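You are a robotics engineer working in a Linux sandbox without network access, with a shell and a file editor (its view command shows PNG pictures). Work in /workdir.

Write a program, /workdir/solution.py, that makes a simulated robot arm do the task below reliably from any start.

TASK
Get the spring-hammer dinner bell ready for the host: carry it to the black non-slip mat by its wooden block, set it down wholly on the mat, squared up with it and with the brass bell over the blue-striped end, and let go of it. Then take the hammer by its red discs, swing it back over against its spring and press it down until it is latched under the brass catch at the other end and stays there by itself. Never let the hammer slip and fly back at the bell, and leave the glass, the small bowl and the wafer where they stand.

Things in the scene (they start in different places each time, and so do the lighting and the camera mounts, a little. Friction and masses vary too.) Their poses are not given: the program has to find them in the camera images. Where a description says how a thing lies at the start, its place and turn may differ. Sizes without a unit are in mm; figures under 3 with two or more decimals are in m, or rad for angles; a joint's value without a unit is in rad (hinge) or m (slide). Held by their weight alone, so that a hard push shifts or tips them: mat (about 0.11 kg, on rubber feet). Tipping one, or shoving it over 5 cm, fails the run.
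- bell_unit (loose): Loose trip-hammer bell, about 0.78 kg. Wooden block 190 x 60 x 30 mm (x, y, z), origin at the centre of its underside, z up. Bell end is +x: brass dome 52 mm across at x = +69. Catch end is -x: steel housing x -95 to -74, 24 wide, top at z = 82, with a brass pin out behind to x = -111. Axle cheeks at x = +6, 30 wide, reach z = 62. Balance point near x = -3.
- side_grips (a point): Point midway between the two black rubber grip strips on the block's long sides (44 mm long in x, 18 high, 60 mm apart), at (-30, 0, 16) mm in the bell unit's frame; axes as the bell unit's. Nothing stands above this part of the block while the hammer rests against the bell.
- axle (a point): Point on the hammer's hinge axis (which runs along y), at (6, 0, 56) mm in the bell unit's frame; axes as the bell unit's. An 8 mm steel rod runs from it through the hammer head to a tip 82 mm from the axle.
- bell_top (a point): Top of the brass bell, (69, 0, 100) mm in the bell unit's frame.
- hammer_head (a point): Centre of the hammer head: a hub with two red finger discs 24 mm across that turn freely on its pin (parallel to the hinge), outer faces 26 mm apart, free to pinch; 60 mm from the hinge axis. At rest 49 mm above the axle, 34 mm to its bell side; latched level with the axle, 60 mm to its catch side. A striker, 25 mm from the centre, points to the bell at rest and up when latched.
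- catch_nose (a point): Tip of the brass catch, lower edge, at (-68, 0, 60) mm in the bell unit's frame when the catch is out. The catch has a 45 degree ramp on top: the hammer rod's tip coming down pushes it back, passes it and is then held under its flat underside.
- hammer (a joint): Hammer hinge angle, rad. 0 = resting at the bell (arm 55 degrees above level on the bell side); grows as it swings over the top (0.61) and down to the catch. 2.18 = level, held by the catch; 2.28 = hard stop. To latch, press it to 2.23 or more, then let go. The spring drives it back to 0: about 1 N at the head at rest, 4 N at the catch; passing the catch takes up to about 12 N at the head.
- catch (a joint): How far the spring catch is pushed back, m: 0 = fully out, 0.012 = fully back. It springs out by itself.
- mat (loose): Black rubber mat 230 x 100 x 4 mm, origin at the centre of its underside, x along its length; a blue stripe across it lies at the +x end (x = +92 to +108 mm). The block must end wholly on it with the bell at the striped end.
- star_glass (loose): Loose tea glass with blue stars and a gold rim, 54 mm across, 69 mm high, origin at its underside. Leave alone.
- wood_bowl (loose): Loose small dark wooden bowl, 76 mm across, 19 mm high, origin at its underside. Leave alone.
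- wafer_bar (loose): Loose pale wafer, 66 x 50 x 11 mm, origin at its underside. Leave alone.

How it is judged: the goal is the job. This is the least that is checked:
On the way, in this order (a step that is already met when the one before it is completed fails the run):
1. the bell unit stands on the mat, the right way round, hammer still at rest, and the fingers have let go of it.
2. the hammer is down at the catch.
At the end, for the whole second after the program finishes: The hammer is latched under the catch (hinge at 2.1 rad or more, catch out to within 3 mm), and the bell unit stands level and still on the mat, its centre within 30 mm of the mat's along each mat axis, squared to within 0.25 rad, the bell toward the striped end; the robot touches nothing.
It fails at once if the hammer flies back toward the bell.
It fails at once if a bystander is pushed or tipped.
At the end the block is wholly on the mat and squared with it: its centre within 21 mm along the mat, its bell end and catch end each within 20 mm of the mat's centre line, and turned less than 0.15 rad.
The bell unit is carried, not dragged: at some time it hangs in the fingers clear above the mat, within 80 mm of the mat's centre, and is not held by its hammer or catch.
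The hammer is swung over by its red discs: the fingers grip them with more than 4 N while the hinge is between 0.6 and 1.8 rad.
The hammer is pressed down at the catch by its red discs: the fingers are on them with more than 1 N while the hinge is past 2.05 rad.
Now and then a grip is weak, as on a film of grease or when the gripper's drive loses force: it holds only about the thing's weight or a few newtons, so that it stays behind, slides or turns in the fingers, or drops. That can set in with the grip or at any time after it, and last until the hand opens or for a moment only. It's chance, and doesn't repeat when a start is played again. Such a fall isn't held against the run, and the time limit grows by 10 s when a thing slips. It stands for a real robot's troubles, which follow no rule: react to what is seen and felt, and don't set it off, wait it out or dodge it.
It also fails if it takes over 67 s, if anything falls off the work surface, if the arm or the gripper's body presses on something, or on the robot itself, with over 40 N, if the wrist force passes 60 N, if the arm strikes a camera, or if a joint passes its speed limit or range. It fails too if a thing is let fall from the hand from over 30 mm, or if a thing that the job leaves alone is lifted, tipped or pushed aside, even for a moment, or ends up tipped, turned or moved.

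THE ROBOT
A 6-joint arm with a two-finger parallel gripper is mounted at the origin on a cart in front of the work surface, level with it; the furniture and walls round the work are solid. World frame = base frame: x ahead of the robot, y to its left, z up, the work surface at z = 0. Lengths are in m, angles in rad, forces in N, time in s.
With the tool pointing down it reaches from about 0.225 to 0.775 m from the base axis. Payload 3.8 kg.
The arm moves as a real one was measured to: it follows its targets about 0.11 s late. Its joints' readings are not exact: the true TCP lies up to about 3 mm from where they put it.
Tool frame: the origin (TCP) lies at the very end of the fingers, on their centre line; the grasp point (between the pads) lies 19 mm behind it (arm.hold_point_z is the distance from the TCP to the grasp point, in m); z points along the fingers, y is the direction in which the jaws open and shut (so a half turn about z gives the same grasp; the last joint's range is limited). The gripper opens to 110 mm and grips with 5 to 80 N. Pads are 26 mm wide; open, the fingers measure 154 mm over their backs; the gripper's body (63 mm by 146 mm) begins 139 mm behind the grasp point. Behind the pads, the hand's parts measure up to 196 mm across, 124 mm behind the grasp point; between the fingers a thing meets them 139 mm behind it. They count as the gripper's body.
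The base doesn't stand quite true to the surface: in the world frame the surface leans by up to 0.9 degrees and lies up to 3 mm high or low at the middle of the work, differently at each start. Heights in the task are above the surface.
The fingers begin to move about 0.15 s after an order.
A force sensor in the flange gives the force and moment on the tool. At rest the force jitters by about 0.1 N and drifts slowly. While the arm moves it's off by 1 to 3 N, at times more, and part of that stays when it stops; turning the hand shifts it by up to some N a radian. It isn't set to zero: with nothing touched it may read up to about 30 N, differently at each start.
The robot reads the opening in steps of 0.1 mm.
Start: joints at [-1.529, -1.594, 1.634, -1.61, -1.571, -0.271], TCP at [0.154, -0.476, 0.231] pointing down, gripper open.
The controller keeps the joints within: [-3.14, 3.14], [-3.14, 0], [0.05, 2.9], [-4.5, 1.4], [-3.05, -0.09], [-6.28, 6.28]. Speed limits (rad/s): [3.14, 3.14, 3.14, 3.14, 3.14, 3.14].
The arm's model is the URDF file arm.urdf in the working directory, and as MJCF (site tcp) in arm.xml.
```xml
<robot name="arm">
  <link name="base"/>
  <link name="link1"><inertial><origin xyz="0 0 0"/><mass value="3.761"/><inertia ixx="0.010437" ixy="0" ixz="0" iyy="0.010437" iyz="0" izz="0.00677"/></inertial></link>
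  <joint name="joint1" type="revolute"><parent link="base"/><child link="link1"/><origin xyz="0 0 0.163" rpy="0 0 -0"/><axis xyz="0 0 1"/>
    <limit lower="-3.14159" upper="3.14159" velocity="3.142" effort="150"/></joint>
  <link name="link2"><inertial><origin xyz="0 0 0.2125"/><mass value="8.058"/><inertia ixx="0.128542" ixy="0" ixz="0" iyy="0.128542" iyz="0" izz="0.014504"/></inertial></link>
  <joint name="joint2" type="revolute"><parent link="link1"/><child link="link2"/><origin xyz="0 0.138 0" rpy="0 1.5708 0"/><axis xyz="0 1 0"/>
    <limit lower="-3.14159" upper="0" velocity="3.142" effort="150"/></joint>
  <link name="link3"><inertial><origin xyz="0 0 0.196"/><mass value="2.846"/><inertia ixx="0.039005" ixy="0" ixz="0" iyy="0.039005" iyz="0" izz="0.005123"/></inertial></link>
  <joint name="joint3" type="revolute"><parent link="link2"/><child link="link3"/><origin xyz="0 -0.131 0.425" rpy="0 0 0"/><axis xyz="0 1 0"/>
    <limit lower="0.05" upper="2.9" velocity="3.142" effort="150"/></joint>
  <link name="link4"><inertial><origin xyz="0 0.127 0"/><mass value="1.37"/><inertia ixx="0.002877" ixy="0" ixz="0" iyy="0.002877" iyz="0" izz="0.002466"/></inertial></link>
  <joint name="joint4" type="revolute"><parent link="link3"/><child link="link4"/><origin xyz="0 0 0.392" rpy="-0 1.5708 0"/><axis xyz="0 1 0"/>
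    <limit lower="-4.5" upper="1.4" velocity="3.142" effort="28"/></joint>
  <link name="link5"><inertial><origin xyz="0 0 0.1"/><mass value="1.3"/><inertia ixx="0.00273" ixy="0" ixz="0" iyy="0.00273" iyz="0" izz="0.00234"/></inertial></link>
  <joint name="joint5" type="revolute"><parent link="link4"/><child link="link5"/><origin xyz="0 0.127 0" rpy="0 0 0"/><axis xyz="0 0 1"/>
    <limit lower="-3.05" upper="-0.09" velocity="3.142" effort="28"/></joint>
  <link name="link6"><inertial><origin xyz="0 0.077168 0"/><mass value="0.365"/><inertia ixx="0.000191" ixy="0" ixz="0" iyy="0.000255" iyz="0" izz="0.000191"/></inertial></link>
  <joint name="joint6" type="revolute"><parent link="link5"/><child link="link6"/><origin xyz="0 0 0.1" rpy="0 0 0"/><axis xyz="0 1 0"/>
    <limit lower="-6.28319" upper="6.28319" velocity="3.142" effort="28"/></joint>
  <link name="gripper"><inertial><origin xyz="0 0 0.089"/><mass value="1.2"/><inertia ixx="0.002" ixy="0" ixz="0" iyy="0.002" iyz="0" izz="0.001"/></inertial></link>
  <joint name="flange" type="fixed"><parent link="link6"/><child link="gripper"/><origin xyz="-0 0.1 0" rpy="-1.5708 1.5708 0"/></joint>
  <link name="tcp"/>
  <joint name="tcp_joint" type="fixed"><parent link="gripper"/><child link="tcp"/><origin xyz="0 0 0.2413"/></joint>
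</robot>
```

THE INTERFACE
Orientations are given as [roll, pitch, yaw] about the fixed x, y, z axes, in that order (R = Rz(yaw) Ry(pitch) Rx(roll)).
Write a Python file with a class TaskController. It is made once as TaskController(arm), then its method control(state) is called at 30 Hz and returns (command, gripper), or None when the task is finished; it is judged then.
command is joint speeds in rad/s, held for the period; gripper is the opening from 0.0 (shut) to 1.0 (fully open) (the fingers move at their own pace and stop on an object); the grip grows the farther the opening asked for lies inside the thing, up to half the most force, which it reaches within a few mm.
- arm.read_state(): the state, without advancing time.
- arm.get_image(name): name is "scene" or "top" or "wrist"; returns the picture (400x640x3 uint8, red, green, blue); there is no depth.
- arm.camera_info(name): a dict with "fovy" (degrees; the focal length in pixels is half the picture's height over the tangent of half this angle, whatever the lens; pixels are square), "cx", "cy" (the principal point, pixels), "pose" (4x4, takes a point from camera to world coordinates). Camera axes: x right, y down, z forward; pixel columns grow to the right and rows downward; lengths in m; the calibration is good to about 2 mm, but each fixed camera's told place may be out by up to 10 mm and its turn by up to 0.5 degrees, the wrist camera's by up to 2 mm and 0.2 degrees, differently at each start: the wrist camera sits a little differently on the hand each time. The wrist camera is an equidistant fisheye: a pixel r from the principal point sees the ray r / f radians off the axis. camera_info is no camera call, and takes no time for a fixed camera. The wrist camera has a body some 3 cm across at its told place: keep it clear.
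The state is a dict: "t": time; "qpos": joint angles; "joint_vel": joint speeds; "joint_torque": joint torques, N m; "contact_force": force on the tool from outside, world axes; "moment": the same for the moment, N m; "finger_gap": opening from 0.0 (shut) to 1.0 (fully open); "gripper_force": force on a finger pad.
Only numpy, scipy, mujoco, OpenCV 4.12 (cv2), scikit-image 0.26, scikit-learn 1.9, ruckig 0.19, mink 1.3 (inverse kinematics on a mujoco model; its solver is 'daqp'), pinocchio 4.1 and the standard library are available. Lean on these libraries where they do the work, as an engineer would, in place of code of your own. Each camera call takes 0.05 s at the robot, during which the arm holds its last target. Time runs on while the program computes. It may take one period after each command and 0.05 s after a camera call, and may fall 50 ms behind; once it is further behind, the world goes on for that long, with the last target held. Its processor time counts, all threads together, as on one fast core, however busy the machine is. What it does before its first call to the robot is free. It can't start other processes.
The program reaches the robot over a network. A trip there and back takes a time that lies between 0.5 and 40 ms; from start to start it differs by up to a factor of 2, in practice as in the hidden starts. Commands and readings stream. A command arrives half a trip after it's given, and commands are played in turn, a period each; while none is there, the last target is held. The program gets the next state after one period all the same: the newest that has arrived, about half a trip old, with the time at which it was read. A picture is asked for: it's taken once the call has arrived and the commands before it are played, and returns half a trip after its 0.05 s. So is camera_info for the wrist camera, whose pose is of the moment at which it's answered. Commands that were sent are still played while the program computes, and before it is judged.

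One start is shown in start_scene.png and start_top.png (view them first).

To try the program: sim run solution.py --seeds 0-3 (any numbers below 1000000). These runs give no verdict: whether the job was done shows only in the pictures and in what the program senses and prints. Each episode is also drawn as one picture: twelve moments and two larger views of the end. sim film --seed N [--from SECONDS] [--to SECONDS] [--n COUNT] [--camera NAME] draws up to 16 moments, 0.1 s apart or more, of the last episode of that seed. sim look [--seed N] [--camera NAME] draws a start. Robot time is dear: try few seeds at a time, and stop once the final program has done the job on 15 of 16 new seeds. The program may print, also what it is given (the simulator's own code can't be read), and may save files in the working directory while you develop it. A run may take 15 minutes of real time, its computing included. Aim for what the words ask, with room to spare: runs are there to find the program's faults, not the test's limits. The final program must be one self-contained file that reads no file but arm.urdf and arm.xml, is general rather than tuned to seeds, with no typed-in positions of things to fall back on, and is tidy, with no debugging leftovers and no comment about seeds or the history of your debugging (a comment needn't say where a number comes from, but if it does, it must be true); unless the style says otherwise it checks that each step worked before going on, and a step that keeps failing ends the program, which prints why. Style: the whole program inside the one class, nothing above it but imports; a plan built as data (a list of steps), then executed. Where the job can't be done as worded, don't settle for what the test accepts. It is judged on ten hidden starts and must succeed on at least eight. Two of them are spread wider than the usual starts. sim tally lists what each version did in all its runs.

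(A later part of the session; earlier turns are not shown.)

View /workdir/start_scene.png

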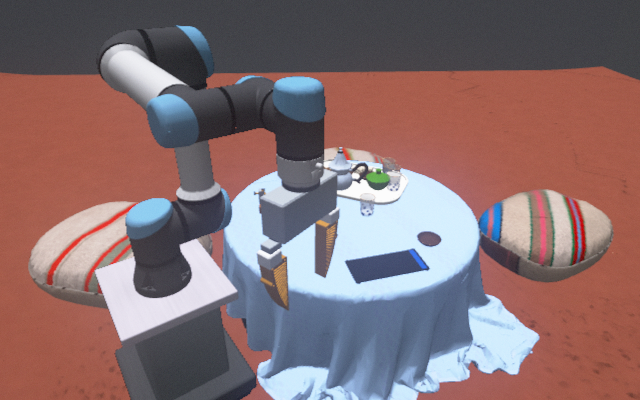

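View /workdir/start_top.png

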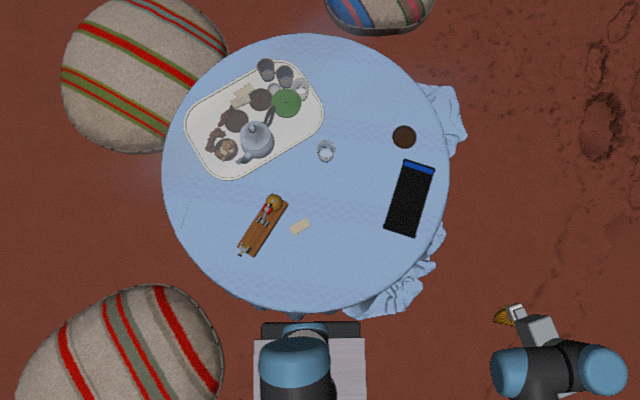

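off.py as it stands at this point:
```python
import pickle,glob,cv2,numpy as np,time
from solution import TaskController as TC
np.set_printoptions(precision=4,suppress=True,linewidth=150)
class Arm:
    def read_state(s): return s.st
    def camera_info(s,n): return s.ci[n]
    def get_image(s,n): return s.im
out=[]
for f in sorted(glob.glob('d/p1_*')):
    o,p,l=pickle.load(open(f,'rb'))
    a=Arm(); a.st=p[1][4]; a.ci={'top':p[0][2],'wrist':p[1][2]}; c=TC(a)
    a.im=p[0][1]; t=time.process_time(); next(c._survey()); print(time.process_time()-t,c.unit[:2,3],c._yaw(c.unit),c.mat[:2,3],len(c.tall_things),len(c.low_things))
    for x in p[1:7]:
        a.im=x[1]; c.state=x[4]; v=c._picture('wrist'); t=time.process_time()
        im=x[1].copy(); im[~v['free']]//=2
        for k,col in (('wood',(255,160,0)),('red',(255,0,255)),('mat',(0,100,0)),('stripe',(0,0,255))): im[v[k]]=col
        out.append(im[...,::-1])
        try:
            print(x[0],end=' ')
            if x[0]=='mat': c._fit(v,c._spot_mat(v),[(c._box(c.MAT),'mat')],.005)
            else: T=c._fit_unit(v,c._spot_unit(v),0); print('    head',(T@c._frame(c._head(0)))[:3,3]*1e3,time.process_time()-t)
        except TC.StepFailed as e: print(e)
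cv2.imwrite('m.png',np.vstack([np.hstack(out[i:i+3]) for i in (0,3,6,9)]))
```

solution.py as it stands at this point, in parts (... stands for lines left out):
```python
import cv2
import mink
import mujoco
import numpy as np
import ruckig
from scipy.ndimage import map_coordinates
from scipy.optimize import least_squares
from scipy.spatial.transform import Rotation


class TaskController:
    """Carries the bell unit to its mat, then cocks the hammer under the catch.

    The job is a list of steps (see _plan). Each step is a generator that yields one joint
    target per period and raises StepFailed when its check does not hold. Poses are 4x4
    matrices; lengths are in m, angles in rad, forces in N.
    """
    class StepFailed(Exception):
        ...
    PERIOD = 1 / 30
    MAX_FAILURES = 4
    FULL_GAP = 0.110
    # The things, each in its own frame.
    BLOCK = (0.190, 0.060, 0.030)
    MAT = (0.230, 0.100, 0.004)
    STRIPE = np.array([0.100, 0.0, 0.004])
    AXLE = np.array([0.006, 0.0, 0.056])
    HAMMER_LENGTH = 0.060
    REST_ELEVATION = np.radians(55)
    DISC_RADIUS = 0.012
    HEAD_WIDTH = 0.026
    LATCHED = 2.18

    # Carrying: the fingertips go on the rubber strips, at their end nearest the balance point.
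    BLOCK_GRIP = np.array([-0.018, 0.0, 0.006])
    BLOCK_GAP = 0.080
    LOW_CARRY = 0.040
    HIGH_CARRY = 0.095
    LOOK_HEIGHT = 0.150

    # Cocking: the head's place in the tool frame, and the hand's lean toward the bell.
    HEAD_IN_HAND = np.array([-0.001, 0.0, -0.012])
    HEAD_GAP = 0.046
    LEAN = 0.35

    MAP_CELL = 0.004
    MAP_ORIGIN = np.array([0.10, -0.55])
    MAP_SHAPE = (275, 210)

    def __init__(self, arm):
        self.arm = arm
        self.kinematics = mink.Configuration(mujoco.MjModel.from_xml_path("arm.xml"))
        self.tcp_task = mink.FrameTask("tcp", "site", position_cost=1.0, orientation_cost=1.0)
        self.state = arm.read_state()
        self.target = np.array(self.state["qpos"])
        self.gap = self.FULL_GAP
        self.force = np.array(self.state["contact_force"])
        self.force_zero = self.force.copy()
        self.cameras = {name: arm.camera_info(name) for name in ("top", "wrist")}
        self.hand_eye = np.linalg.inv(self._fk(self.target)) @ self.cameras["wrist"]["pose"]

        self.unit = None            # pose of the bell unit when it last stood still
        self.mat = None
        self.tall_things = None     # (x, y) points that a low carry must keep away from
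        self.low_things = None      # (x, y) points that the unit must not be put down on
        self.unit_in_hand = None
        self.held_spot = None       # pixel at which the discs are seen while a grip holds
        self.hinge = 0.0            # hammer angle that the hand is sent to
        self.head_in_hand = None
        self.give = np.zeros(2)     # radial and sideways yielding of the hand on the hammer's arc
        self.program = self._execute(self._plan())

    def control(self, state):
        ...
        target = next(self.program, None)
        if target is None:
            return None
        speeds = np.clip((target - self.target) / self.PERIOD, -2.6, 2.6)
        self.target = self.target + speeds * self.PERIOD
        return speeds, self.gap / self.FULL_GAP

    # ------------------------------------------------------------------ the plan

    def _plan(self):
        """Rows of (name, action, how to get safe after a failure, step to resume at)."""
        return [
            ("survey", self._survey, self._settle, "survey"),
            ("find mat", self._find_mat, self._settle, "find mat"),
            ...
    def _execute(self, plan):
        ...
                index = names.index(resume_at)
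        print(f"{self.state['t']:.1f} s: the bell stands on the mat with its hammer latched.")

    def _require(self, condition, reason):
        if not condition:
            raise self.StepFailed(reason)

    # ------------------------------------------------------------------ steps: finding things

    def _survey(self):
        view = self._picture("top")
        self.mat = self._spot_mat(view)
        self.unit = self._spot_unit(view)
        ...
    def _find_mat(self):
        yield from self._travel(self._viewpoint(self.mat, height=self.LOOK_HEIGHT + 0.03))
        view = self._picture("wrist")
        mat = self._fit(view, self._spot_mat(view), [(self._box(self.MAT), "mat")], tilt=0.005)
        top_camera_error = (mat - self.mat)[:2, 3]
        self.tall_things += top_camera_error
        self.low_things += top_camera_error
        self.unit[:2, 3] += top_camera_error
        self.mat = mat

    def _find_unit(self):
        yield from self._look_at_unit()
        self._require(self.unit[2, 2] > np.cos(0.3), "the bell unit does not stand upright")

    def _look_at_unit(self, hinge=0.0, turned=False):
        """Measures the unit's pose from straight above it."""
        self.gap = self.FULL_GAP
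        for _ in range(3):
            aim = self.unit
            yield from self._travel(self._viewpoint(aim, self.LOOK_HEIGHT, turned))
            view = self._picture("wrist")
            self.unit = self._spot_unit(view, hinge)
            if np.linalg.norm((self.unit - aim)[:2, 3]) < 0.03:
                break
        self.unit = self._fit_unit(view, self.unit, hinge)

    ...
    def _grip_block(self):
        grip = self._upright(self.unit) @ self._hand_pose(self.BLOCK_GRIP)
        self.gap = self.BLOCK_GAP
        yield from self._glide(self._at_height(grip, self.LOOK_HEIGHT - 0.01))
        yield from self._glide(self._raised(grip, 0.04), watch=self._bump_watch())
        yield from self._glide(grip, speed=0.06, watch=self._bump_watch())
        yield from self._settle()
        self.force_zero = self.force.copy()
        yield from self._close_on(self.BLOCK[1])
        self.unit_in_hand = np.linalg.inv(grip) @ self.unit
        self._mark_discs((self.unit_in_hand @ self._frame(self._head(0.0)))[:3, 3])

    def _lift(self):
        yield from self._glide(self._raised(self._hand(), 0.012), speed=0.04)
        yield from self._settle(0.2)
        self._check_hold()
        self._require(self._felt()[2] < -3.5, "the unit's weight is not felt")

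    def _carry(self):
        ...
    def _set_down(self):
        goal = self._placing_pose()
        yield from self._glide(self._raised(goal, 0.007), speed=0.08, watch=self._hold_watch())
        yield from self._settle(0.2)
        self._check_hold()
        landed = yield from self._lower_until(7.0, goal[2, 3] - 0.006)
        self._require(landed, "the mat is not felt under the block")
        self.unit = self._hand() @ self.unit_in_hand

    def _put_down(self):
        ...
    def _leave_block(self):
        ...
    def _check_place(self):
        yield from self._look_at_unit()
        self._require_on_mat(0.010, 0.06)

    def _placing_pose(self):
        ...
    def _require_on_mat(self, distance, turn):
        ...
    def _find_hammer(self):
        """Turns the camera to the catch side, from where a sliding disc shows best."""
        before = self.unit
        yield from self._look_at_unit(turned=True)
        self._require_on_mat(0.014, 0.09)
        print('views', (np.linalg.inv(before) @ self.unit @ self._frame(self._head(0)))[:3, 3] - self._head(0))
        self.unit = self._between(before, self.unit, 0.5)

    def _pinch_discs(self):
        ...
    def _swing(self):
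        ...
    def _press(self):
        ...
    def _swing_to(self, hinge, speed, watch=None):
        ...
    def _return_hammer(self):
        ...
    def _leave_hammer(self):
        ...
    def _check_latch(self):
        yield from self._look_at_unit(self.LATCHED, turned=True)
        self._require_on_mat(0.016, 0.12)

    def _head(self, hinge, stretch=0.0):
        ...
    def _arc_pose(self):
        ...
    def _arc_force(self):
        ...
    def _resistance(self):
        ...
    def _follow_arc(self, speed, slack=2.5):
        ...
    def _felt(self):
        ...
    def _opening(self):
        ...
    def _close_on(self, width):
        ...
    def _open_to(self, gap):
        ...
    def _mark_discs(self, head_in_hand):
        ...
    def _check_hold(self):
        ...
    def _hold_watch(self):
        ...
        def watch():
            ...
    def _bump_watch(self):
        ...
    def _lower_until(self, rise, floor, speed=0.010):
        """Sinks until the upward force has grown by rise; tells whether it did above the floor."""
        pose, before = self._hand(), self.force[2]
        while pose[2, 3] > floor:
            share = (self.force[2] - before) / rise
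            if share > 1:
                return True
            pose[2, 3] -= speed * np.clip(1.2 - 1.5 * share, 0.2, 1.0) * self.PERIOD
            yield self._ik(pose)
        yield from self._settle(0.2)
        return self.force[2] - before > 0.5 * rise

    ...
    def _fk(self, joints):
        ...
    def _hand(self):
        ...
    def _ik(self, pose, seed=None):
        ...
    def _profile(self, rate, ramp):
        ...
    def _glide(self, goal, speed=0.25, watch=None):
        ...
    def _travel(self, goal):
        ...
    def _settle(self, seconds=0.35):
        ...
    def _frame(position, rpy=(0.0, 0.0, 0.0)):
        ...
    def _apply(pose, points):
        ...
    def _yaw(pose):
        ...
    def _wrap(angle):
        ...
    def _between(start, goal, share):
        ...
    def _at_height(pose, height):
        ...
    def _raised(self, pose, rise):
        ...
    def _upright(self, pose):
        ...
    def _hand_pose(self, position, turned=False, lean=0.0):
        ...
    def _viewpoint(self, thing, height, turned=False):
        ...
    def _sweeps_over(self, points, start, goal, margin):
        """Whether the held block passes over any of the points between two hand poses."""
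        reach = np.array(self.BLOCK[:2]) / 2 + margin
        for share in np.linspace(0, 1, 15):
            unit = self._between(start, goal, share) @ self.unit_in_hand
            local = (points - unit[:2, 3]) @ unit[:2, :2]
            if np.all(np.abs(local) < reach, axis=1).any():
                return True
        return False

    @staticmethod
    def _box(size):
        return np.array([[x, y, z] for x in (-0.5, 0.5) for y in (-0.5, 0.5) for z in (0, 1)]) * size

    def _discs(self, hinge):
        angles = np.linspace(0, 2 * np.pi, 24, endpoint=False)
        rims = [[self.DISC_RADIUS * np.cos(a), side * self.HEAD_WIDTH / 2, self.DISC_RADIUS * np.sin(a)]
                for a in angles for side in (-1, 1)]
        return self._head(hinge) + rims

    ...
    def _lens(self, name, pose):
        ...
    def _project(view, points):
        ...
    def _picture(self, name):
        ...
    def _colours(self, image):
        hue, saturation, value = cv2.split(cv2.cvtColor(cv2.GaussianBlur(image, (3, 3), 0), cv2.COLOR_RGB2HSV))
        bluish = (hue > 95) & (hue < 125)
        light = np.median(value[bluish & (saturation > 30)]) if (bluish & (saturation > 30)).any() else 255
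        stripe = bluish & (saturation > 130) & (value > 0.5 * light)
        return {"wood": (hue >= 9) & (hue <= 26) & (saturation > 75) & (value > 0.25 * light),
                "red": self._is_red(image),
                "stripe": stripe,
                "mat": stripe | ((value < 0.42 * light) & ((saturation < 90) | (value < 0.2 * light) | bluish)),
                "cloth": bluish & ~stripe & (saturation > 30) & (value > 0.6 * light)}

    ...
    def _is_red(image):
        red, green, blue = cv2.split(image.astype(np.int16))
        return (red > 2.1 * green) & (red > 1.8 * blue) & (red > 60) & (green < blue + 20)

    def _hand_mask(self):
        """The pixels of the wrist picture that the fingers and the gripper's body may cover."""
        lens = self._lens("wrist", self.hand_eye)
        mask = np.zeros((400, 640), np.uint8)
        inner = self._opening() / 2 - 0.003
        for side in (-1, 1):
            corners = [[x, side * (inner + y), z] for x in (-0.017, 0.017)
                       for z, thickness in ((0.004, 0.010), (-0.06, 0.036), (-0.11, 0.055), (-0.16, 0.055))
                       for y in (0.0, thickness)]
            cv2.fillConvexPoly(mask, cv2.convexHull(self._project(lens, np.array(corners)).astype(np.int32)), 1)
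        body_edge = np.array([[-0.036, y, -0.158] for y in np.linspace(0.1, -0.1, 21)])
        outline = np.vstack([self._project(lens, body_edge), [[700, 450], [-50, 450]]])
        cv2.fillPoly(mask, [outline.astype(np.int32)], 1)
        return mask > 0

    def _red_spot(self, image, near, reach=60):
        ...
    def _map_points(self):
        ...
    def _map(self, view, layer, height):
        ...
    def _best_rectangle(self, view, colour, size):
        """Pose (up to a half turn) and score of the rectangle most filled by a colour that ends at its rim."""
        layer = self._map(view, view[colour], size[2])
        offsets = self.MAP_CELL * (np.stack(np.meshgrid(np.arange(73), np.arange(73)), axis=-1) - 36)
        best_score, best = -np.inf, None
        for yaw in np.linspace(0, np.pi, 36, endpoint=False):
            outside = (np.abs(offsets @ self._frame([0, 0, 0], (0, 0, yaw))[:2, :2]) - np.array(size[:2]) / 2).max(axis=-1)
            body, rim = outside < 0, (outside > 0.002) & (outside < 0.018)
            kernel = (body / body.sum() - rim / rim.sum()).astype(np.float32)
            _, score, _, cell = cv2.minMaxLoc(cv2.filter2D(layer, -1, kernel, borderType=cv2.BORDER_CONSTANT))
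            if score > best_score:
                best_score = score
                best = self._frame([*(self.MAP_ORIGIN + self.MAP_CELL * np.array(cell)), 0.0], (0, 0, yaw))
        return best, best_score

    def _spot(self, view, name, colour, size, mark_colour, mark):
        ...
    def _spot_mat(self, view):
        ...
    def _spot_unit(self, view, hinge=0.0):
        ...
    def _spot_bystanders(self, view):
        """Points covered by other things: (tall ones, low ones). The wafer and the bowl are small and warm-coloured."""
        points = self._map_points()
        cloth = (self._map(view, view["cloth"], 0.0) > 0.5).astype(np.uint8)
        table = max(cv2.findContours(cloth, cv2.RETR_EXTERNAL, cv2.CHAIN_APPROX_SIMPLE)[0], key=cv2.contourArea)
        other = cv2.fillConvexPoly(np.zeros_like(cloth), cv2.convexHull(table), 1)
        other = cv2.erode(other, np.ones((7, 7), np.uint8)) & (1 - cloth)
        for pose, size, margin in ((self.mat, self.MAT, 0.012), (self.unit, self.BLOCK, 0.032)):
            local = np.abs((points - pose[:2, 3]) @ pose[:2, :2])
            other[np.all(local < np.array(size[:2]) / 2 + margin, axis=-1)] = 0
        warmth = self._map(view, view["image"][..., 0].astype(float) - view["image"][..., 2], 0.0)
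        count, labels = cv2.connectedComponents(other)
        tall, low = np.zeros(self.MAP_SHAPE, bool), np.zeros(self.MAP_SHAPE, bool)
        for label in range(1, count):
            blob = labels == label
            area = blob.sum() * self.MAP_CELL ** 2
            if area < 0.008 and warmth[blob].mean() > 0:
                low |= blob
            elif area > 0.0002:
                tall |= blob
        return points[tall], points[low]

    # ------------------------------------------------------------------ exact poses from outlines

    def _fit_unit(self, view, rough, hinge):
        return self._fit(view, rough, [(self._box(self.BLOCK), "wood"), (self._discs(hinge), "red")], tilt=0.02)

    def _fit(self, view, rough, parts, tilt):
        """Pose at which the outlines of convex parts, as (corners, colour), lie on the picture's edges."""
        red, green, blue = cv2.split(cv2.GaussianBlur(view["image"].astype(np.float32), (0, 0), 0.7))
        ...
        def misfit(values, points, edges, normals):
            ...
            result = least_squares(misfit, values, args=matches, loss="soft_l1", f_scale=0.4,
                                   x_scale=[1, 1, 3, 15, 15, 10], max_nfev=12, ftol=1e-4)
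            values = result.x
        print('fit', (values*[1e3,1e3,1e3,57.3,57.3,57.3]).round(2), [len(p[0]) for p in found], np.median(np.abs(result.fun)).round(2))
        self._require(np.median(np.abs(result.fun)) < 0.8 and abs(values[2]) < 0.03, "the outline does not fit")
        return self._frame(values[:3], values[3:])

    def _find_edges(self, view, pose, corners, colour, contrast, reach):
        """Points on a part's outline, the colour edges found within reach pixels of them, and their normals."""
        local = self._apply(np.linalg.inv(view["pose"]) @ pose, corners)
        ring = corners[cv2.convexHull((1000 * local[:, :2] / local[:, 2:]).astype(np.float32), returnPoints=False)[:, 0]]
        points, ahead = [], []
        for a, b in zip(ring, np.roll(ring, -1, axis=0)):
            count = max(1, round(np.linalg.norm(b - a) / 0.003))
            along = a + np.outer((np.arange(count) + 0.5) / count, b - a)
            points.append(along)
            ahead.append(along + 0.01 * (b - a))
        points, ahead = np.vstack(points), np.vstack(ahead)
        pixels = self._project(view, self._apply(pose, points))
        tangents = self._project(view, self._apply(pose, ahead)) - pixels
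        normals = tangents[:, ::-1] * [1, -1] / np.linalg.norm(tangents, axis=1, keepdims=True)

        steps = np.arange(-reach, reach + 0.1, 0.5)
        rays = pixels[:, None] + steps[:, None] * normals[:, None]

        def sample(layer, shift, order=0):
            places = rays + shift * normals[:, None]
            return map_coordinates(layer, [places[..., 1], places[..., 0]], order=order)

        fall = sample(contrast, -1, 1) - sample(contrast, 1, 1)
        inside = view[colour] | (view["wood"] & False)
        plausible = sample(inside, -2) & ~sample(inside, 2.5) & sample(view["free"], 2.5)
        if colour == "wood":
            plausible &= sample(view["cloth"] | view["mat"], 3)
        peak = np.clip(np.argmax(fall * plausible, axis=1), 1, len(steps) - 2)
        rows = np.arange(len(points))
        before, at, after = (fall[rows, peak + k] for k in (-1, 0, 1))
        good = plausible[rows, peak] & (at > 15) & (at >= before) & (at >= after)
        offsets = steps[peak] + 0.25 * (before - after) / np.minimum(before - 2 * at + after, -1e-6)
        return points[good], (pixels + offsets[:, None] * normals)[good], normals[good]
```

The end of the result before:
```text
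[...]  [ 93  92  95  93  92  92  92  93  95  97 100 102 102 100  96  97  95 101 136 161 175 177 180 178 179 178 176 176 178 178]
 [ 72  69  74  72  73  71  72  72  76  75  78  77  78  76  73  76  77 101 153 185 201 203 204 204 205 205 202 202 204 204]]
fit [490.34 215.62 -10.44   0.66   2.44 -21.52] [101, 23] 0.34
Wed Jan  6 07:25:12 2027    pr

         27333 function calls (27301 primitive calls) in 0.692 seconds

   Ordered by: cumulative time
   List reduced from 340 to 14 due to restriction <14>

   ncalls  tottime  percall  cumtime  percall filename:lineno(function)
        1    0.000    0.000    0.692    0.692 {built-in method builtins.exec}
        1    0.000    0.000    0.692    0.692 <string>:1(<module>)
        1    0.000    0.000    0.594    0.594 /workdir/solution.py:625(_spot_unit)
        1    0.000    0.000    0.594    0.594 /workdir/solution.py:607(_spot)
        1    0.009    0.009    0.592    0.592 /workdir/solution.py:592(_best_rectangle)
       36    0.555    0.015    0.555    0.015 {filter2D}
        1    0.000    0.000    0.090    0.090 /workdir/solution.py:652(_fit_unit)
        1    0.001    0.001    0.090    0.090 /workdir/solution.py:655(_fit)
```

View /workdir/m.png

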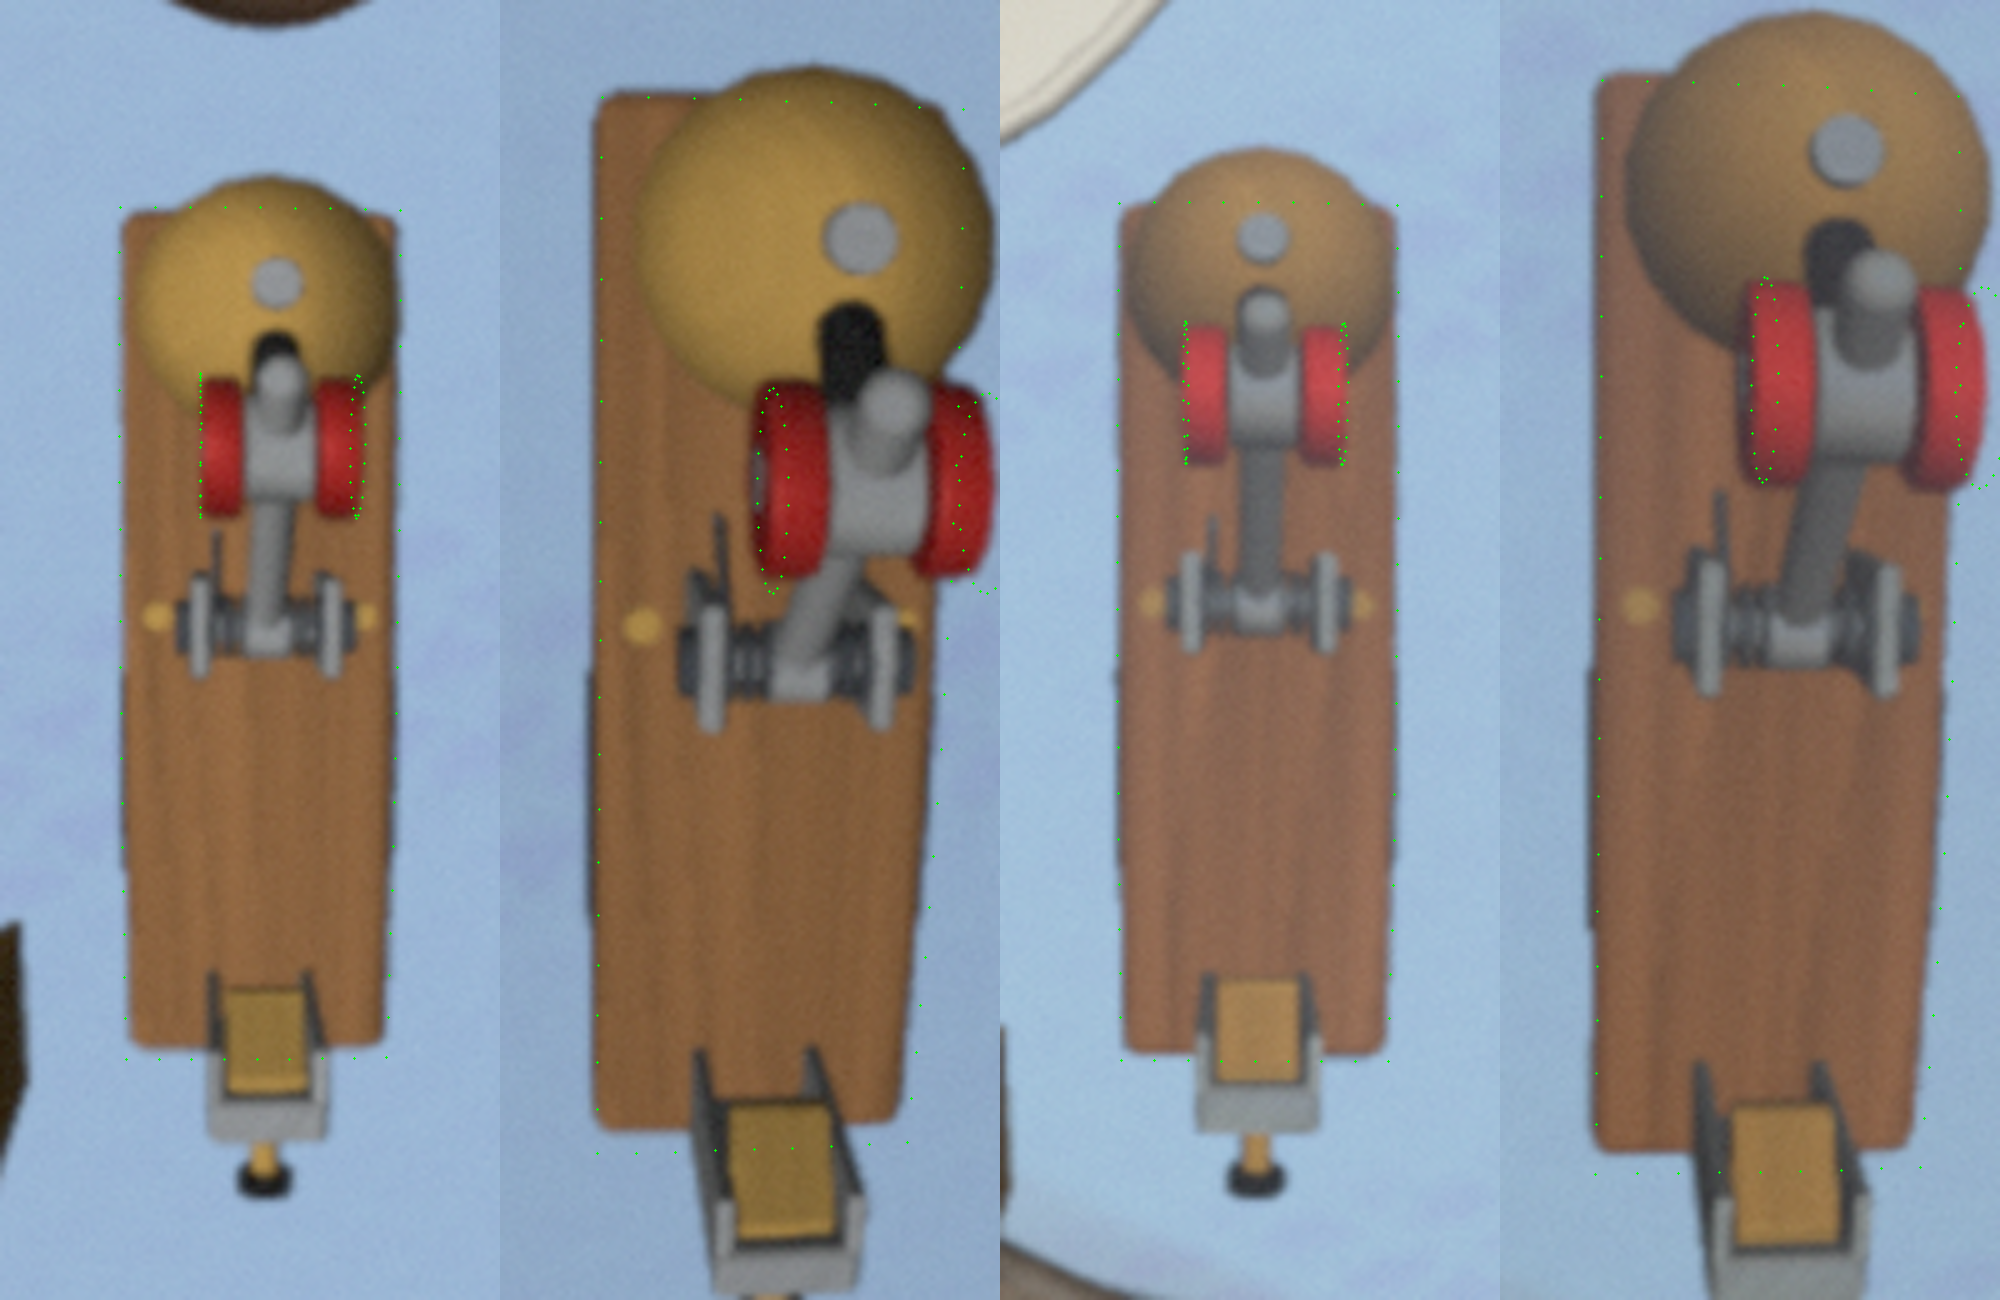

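```bash
cd /workdir; cat > ed1.py <<'E'
s=open('solution.py').read()
def rep(a,b):
    global s
    assert s.count(a)==1,(s.count(a),a)
    s=s.replace(a,b)
rep('''MAP_CELL = 0.004''','''MAP_CELL = 0.006''')
rep('''(275, 210)''','''(184, 140)''')
rep('''np.stack(np.meshgrid(np.arange(73), np.arange(73)), axis=-1) - 36)''','''np.stack(np.meshgrid(np.arange(49), np.arange(49)), axis=-1) - 24)''')
rep('np.pi, 36, endpoint','np.pi, 30, endpoint')
rep('np.ones((7, 7), np.uint8)','np.ones((5, 5), np.uint8)')
rep('''        red, green, blue = cv2.split(image.astype(np.int16))
        return (red > 2.1 * green) & (red > 1.8 * blue) & (red > 60) & (green < blue + 20)''','''        red, green, blue = cv2.split(cv2.GaussianBlur(image.astype(np.float32), (3, 3), 0))
        return (red - green > 35) & (red > 1.45 * green) & (green - blue < 0.13 * (red - green))''')
rep('(hue >= 9) & (hue <= 26) & (saturation > 75)','(hue >= 8) & (hue <= 26) & (saturation > 65)')
rep('''    def _box(size):
        return np.array([[x, y, z] for x in (-0.5, 0.5) for y in (-0.5, 0.5) for z in (0, 1)]) * size''','''    def _box(size, bevel=0.0):
        length, width, height = size
        return np.array([[x * length, y * width, z] for x in (-0.5, 0.5) for y in (-0.5, 0.5)
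                         for z in (bevel, height - bevel)])''')
rep("self._box(self.BLOCK), \"wood\"","self._box(self.BLOCK, bevel=0.003), \"wood\"")
rep('''[[-0.036, y, -0.158] for''','''[[-0.029, y, -0.158] for''')
a=s.index('    def _fit_unit'); b=s.index('    def _find_edges')
s=s[:a]+'''    def _fit_unit(self, view, rough, hinge, height=None):
        parts = [(self._box(self.BLOCK, bevel=0.003), "wood"), (self._discs(hinge), "red")]
        return self._fit(view, rough, parts, 0.02, height)

    def _fit(self, view, rough, parts, tilt, height=None):
        """Pose at which the outlines of convex parts, as (corners, colour), lie on the picture's edges.

        tilt is the lean to expect, and height the underside's if it is known by touch. Shading
        makes a part look a little smaller than it is, so an inset is fitted for each one too.
        """
        red, green, blue = cv2.split(cv2.GaussianBlur(view["image"].astype(np.float32), (0, 0), 0.7))
        contrast = {"wood": red - blue, "red": red - green, "mat": -red}
        level, level_spread = (0.0, 0.02) if height is None else (height, 0.0001)
        values = np.array([*rough[:2, 3], level, 0.0, 0.0, self._yaw(rough)] + [0.0] * len(parts))

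        def misfit(values, points, edges, normals, part):
            pixels = self._project(view, self._apply(self._frame(values[:3], values[3:6]), points))
            return np.r_[np.sum((pixels - edges) * normals, axis=1) - values[6:][part],
                         (values[2] - level) / level_spread, 0.5 * values[3:5] / tilt, values[6:]]

        for reach in (12, 7, 4, 3):
            pose = self._frame(values[:3], values[3:6])
            found = [self._find_edges(view, pose, corners, colour, contrast[colour], reach)
                     for corners, colour in parts]
            counts = [len(points) for points, _, _ in found]
            self._require(min(counts) >= 10, "too little of the outline is seen")
            matches = [np.vstack(column) for column in zip(*found)] + [np.repeat(range(len(parts)), counts)]
            result = least_squares(misfit, values, args=matches, loss="soft_l1", f_scale=0.4,
                                   x_scale="jac", max_nfev=12, ftol=1e-4)
            values = result.x
        print('fit', (values[:6]*[1e3,1e3,1e3,57.3,57.3,57.3]).round(2), values[6:].round(2), counts, np.median(np.abs(result.fun)).round(2))
        self._require(np.median(np.abs(result.fun)) < 0.8 and abs(values[2]) < 0.03, "the outline does not fit")
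        return self._frame(values[:3], values[3:6])

'''+s[b:]
rep('''        inside = view[colour] | (view["wood"] & False)
        plausible = sample(inside, -2) & ~sample(inside, 2.5) & sample(view["free"], 2.5)''','''        plausible = sample(view[colour], -2.5) & ~sample(view[colour], 2.5) & sample(view["free"], 2.5)''')
rep('''    def _look_at_unit(self, hinge=0.0, turned=False):''','''    def _look_at_unit(self, hinge=0.0, turned=False, height=None):''')
rep('''self._fit_unit(view, self.unit, hinge)''','''self._fit_unit(view, self.unit, hinge, height)''')
rep('''        yield from self._glide(grip, speed=0.06, watch=self._bump_watch())
        yield from self._settle()
''','''        yield from self._glide(self._raised(grip, 0.003), speed=0.08, watch=self._bump_watch())
        yield from self._settle(0.2)
        touched = yield from self._lower_until(3.0, grip[2, 3] - 0.025, speed=0.015)
        self._require(touched, "the surface is not felt beside the block")
        print('touch', self.touch_height, self.unit[2, 3])
        self.unit[2, 3] = self.touch_height
        grip[2, 3] = self.touch_height + self.BLOCK_GRIP[2]
        yield from self._glide(grip, speed=0.05)
        yield from self._settle()
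''')
rep('''            if share > 1:
                return True
''','''            if share > 1:
                self.touch_height = self._fk(self.state["qpos"])[2, 3]
                return True
''')
rep('''        yield from self._settle(0.2)
        return self.force[2] - before > 0.5 * rise''','''        return False''')
rep('''goal[2, 3] - 0.006)''','''goal[2, 3] - 0.010)''')
rep('''        self.unit = self._hand() @ self.unit_in_hand
''','''        self.unit = self._at_height(self._hand(), self.touch_height) @ self.unit_in_hand
        print('placed', self.unit[:3, 3], self._yaw(self.unit), 'mat', self.mat[:3, 3])
''')
rep('''        yield from self._look_at_unit()
        self._require_on_mat(0.010''','''        yield from self._look_at_unit(height=self.unit[2, 3])
        self._require_on_mat(0.010''')
rep("_look_at_unit(turned=True)","_look_at_unit(turned=True, height=before[2, 3])")
rep("_look_at_unit(self.LATCHED, turned=True)","_look_at_unit(self.LATCHED, turned=True, height=self.unit[2, 3])")
rep('''        self.unit_in_hand = None
''','''        self.touch_height = None    # height of the TCP when something was last felt under it
        self.unit_in_hand = None
''')
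open('solution.py','w').write(s)
E
python ed1.py; python off.py
cat > mk.sh <<'E'
# dev build: solution plus logging
sed 's/^class TaskController:/class Base:/' solution.py > dev.py
cat >> dev.py <<'F'


import pickle, time
class TaskController(Base):
    def __init__(self, arm):
        np.set_printoptions(precision=4, suppress=True, linewidth=150)
        self.log=[]; self.pics=[]; self.step=''; outer=self
        class A:
            def __getattr__(s,k): return getattr(arm,k)
            def get_image(s,n):
                im=arm.get_image(n); outer.pics.append((n,outer.step,im,dict(outer.state))); return im
        self.name=f'd/r_{int(time.time()*100)%10**9}.pkl'
        super().__init__(A())
        print(self.name)
    def _plan(self):
        def wrap(n,f):
            def g():
                self.step=n; yield from f()
            return g
        return [(n,wrap(n,a),wrap('R:'+n,r),b) for n,a,r,b in super()._plan()]
    def control(self, st):
        out=super().control(st)
        self.log.append(dict(st,step=self.step,target=self.target.copy(),gap=self.gap,hinge=self.hinge,give=self.give.copy(),felt=self._felt(),tcp=self._fk(st['qpos'])[:3,3],arc=self._arc_force() if self.unit is not None else np.zeros(3)))
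        if out is None: pickle.dump((self.cameras,self.hand_eye,self.log,self.pics),open(self.name,'wb'))
        return out
F
E
sh mk.sh; sim run dev.py --seeds 1
```

```text
0.6771715519999999 [ 0.532 -0.19 ] -0.41887902047863945 [0.49 0.11] 2764 261
mat fit [477.22 105.19  -1.72  -0.08   0.05 -18.82] [0.21] [216] 0.09
u160 fit [ 523.14 -194.48   -2.53    1.32   -0.18  -26.17] [0.66 1.38] [159, 31] 0.15
    head [ 558.0449 -214.3355  102.7198] 0.420501233
u140 fit [ 527.36 -195.93   14.61    0.93   -2.52  -26.05] [1.98 2.12] [139, 23] 0.23
    head [ 558.7387 -213.1675  121.4152] 0.4405810100000003
uside fit [ 529.81 -194.13   17.88   -0.49   -5.39  -25.08] [2.   2.58] [102, 16] 0.21
    head [ 557.6918 -206.1759  126.3572] 0.42188095300000006
u60 fit [ 523.9  -194.49   -0.53    1.15   -0.26  -26.08] [0.93 2.05] [136, 22] 0.11
    head [ 558.837  -213.9295  104.7795] 0.40864465199999955
narrow the red mark of the bell unit is not seen
0.670595477 [0.484 0.224] -0.41887902047863945 [ 0.412 -0.1  ] 2910 246
mat fit [ 415.55 -112.5     1.      0.15    0.09   20.71] [0.16] [196] 0.13
u160 fit [497.28 214.93  14.94  -0.5   -1.55 -21.4 ] [1.43 1.88] [129, 20] 0.19
    head [532.576  202.0938 121.1417] 0.42603658099999997
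u140 fit [498.85 214.28  26.76  -0.2   -4.51 -20.94] [2.37 2.66] [85, 15] 0.14
    head [528.8842 203.1761 134.7613] 0.41294654799999986
uside too little of the outline is seen
u60 too little of the outline is seen
narrow the bell unit is not seen
seed 1: ran (32.52 s, 0.72 s of it while the program computed)
  peaks (forces smoothed over 0.04 s; joint_speed as a share of its limit): {'wrist_N': 2.86, 'joint_speed': 0.66}
  printed:
    d/r_922036851.pkl
    fit [ 415.7  -112.01    0.97    0.04    0.31   20.68] [0.16] [168] 0.11
    3.4 s: 'find unit' failed: too little of the outline is seen
    fit [498.4  213.52  28.9   -0.17  -4.66 -21.21] [2.45 2.76] [73, 11] 0.11
    8.9 s: 'grip block' failed: the surface is not felt beside the block
    fit [498.26 213.8   27.75  -0.22  -4.55 -21.17] [2.32 2.6 ] [74, 13] 0.14
    15.3 s: 'grip block' failed: the surface is not felt beside the block
    17.2 s: 'find unit' failed: too little of the outline is seen
    18.3 s: 'find unit' failed: too little of the outline is seen
    fit [498.3  213.51  28.62  -0.21  -4.59 -21.29] [2.43 2.71] [72, 10] 0.1
    23.8 s: 'grip block' failed: the surface is not felt beside the block
    fit [498.45 213.6   28.64  -0.28  -1.27 -21.26] [2.65 2.52] [72, 11] 0.13
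    30.2 s: 'grip block' failed: the surface is not felt beside the block
    Stopped: 'grip block' keeps failing.
seed 1 drawn, picture: /workdir/pics/film_4_1.png
1 run
```

```bash
cd /workdir; cat > off3.py <<'E'
exec(open('off.py').read().split('out=[]')[0])
import sys
def load(f):
    cams,he,log,pics=pickle.load(open(f,'rb'))
    a=Arm(); a.st=log[0]; a.ci=cams; c=TC(a); c.hand_eye=he
    return a,c,log,pics
E
python - <<'E'
exec(open('off3.py').read())
a,c,log,pics=load('d/r_922036851.pkl')
n,st,im,state=pics[2]; a.im=im; c.state=state; v=c._picture('wrist')
m=im.copy()
for k,col in (('wood',(255,160,0)),('red',(255,0,255)),('mat',(0,100,0)),('cloth',(0,0,255))): m[v[k]]=col
print(im[122:126,308:345].transpose(2,0,1)[:,0])
cv2.imwrite('m.png',np.hstack([cv2.resize(x[20:260,270:380,::-1],None,fx=5,fy=5,interpolation=cv2.INTER_NEAREST) for x in (im,m)]))
E
```

View /workdir/m.png

```text
[[ 92  95  99 101 100 104 101 100 103 103 104 110 105 112 112 105 111 128 139 132 128 128 129 130 133 138 141 142 144 142 141 138 137 145 157 162
  161]
 [ 87  90  93  93  94  98  93  95  92  89  87  90  85  90  90  89 111 136 143 129 109 100  98 101 102 103 105 106 106 107 104 106 130 161 186 190
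  190]
 [ 82  92  96  93  93  96  93  93  91  86  80  82  79  81  82  87 112 138 146 127 100  88  85  85  86  86  89  87  88  88  86  95 136 182 214 218
  218]]
```

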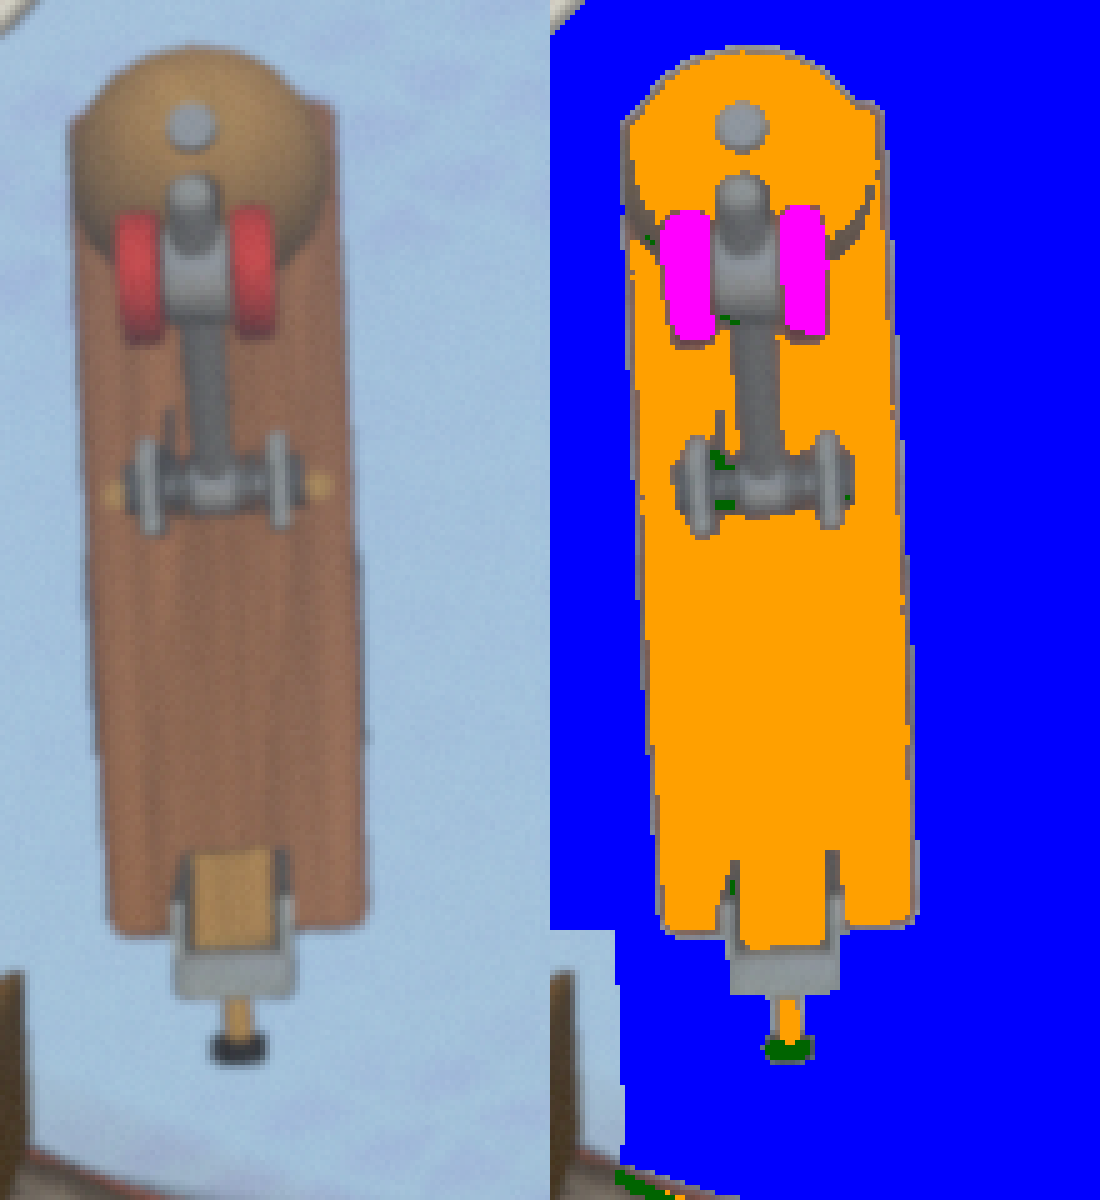

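```bash
cd /workdir; cat > edlib.py <<'E'
s=open('solution.py').read()
def rep(a,b):
    global s
    assert s.count(a)==1,(s.count(a),a)
    s=s.replace(a,b)
def sect(a,b,new):
    global s
    i=s.index(a); j=s.index(b,i) if b else len(s)
    s=s[:i]+new+s[j:]
def save(): open('solution.py','w').write(s)
E
cat > ed2.py <<'E'
exec(open('edlib.py').read())
sect('    def _fit_unit',None,'''    def _fit_mat(self, view, rough):
        return self._fit(view, rough, self._box(self.MAT), "mat", tilt=0.005)

    def _fit_unit(self, view, rough, hinge, height=None):
        head = self._head(hinge)
        spot = self._red_spot(view["image"], self._project(view, self._apply(rough, head[None]))[0], 45)
        self._require(spot is not None, "the red discs are not seen")
        return self._fit(view, rough, self._box(self.BLOCK, bevel=0.003), "wood", 0.02, height, [(head, spot)])

    def _fit(self, view, rough, corners, colour, tilt, height=None, marks=()):
        """Pose at which a box's outline lies on the picture's edges and its marks (point, pixel) on their pixels.

        tilt is the lean to expect. If the underside's height is known by touch, the outline is
        allowed an inset instead of a distance, as shading makes a thing look a little small.
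        """
        red, _, blue = cv2.split(cv2.GaussianBlur(view["image"].astype(np.float32), (0, 0), 0.7))
        contrast = red - blue if colour == "wood" else -red
        level, level_spread, inset_spread = (0.0, 0.02, 0.01) if height is None else (height, 0.00005, 1.0)

        def misfit(values, points, edges, normals):
            pose, inset = self._frame(values[:3], values[3:6]), values[6]
            outline = np.sum((self._project(view, self._apply(pose, points)) - edges) * normals, axis=1) - inset
            spots = [3 * (self._project(view, self._apply(pose, point[None]))[0] - pixel) for point, pixel in marks]
            priors = [(values[2] - level) / level_spread, inset / inset_spread, *(0.5 * values[3:5] / tilt)]
            return np.concatenate([outline, *spots, priors])

        values = np.array([*rough[:2, 3], level, 0.0, 0.0, self._yaw(rough), 0.0])
        for reach in (12, 7, 4, 3):
            matches = self._find_edges(view, self._frame(values[:3], values[3:6]), corners, colour, contrast, reach)
            self._require(len(matches[0]) >= 40, "too little of the outline is seen")
            result = least_squares(misfit, values, args=matches, loss="soft_l1", f_scale=0.5,
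                                   x_scale="jac", max_nfev=15, ftol=1e-4)
            values = result.x
        print('fit', (values[:6]*[1e3,1e3,1e3,57.3,57.3,57.3]).round(2), values[6:].round(2), len(matches[0]), np.median(np.abs(result.fun)).round(2))
        self._require(np.median(np.abs(result.fun)) < 0.8 and abs(values[2]) < 0.03, "the outline does not fit")
        return self._frame(values[:3], values[3:6])

    def _find_edges(self, view, pose, corners, colour, contrast, reach):
        """Points on a box's outline, the colour edges found within reach pixels of them, and their normals."""
        local = self._apply(np.linalg.inv(view["pose"]) @ pose, corners)
        hull = cv2.convexHull((1000 * local[:, :2] / local[:, 2:]).astype(np.float32), returnPoints=False)
        ring = corners[hull[:, 0]]
        points, ahead = [], []
        for a, b in zip(ring, np.roll(ring, -1, axis=0)):
            count = max(1, round(np.linalg.norm(b - a) / 0.003))
            along = a + np.outer((np.arange(count) + 0.5) / count, b - a)
            points.append(along)
            ahead.append(along + 0.01 * (b - a))
        points, ahead = np.vstack(points), np.vstack(ahead)
        pixels = self._project(view, self._apply(pose, points))
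        tangents = self._project(view, self._apply(pose, ahead)) - pixels
        normals = tangents[:, ::-1] * [1, -1] / np.linalg.norm(tangents, axis=1, keepdims=True)

        steps = np.arange(-reach, reach + 0.1, 0.5)
        rays = pixels[:, None] + steps[:, None] * normals[:, None]

        def sample(layer, shift, order=0):
            places = rays + shift * normals[:, None]
            return map_coordinates(layer, [places[..., 1], places[..., 0]], order=order)

        fall = sample(contrast, -1, order=1) - sample(contrast, 1, order=1)
        ground = (view["cloth"] | view["mat"]) if colour == "wood" else (view["free"] & ~view["mat"])
        plausible = sample(view[colour], -3.5) & sample(ground, 3.5)
        peak = np.clip(np.argmax(fall * plausible, axis=1), 1, len(steps) - 2)
        rows = np.arange(len(points))
        before, at, after = (fall[rows, peak + k] for k in (-1, 0, 1))
        good = plausible[rows, peak] & (at > 12) & (at >= before) & (at >= after)
        offsets = steps[peak] + 0.25 * (before - after) / np.minimum(before - 2 * at + after, -1e-6)
        return points[good], (pixels + offsets[:, None] * normals)[good], normals[good]
''')
sect('    def _discs','    # ---------','')
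rep('''self._fit(view, self._spot_mat(view), [(self._box(self.MAT), "mat")], tilt=0.005)''','self._fit_mat(view, self._spot_mat(view))')
rep('''            yield from self._travel(self._viewpoint(aim, self.LOOK_HEIGHT, turned))''','''            above = aim @ self._frame([0.0 if turned else 0.055, 0.0, 0.0])
            yield from self._travel(self._viewpoint(above, self.LOOK_HEIGHT, turned))''')
rep("    DISC_RADIUS = 0.012\n","")
save()
E
python ed2.py; sed -i "s/c._fit(v,c._spot_mat(v),.*005)/c._fit_mat(v,c._spot_mat(v))/" off.py; python off.py
```

```text
0.961452652 [ 0.532 -0.19 ] -0.41887902047863945 [0.49 0.11] 2764 261
mat fit [477.09 105.15  -2.87   0.16   0.19 -18.78] [0.] 218 0.09
u160 fit [ 522.02 -194.7    -8.57    1.42    0.05  -26.26] [0.] 161 0.37
    head [ 557.1857 -214.9574   96.5085] 0.5922159470000001
u140 fit [ 522.75 -193.66   -7.8     1.83    0.32  -26.09] [0.] 146 0.18
    head [ 558.091  -214.699    97.0663] 0.4585502290000001
uside fit [ 522.02 -198.13  -13.46    1.98    0.51  -26.22] [0.] 120 0.22
    head [ 557.5105 -219.6613   91.2575] 0.44994702599999936
u60 fit [ 522.09 -194.46   -6.58    1.51    0.07  -26.2 ] [0.] 140 0.28
    head [ 557.2416 -214.833    98.4839] 0.4617582569999996
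narrow the red mark of the bell unit is not seen
0.7326527030000003 [0.484 0.224] -0.41887902047863945 [ 0.412 -0.1  ] 2910 246
mat fit [ 415.44 -112.68   -0.24    0.14    0.24   20.69] [0.] 181 0.11
u160 fit [492.74 215.03  -3.8   -0.07   0.84 -21.56] [0.] 147 0.2
    head [531.8035 199.7484 100.7442] 0.5877012720000003
u140 fit [492.57 215.54  -4.71  -0.5    1.51 -21.41] [0.] 128 0.25
    head [533.0853 200.629   99.3366] 0.5082336290000002
uside fit [504.6  206.58  -4.3   -0.5   -7.43 -19.67] [0.] 93 0.66
    head [529.8506 198.5289 105.1906] 0.43931467300000016
u60 fit [492.58 215.04  -3.1   -0.12   1.16 -21.54] [0.] 131 0.27
    head [532.2376 199.6358 101.2114] 0.45389558199999946
narrow the bell unit is not seen
```

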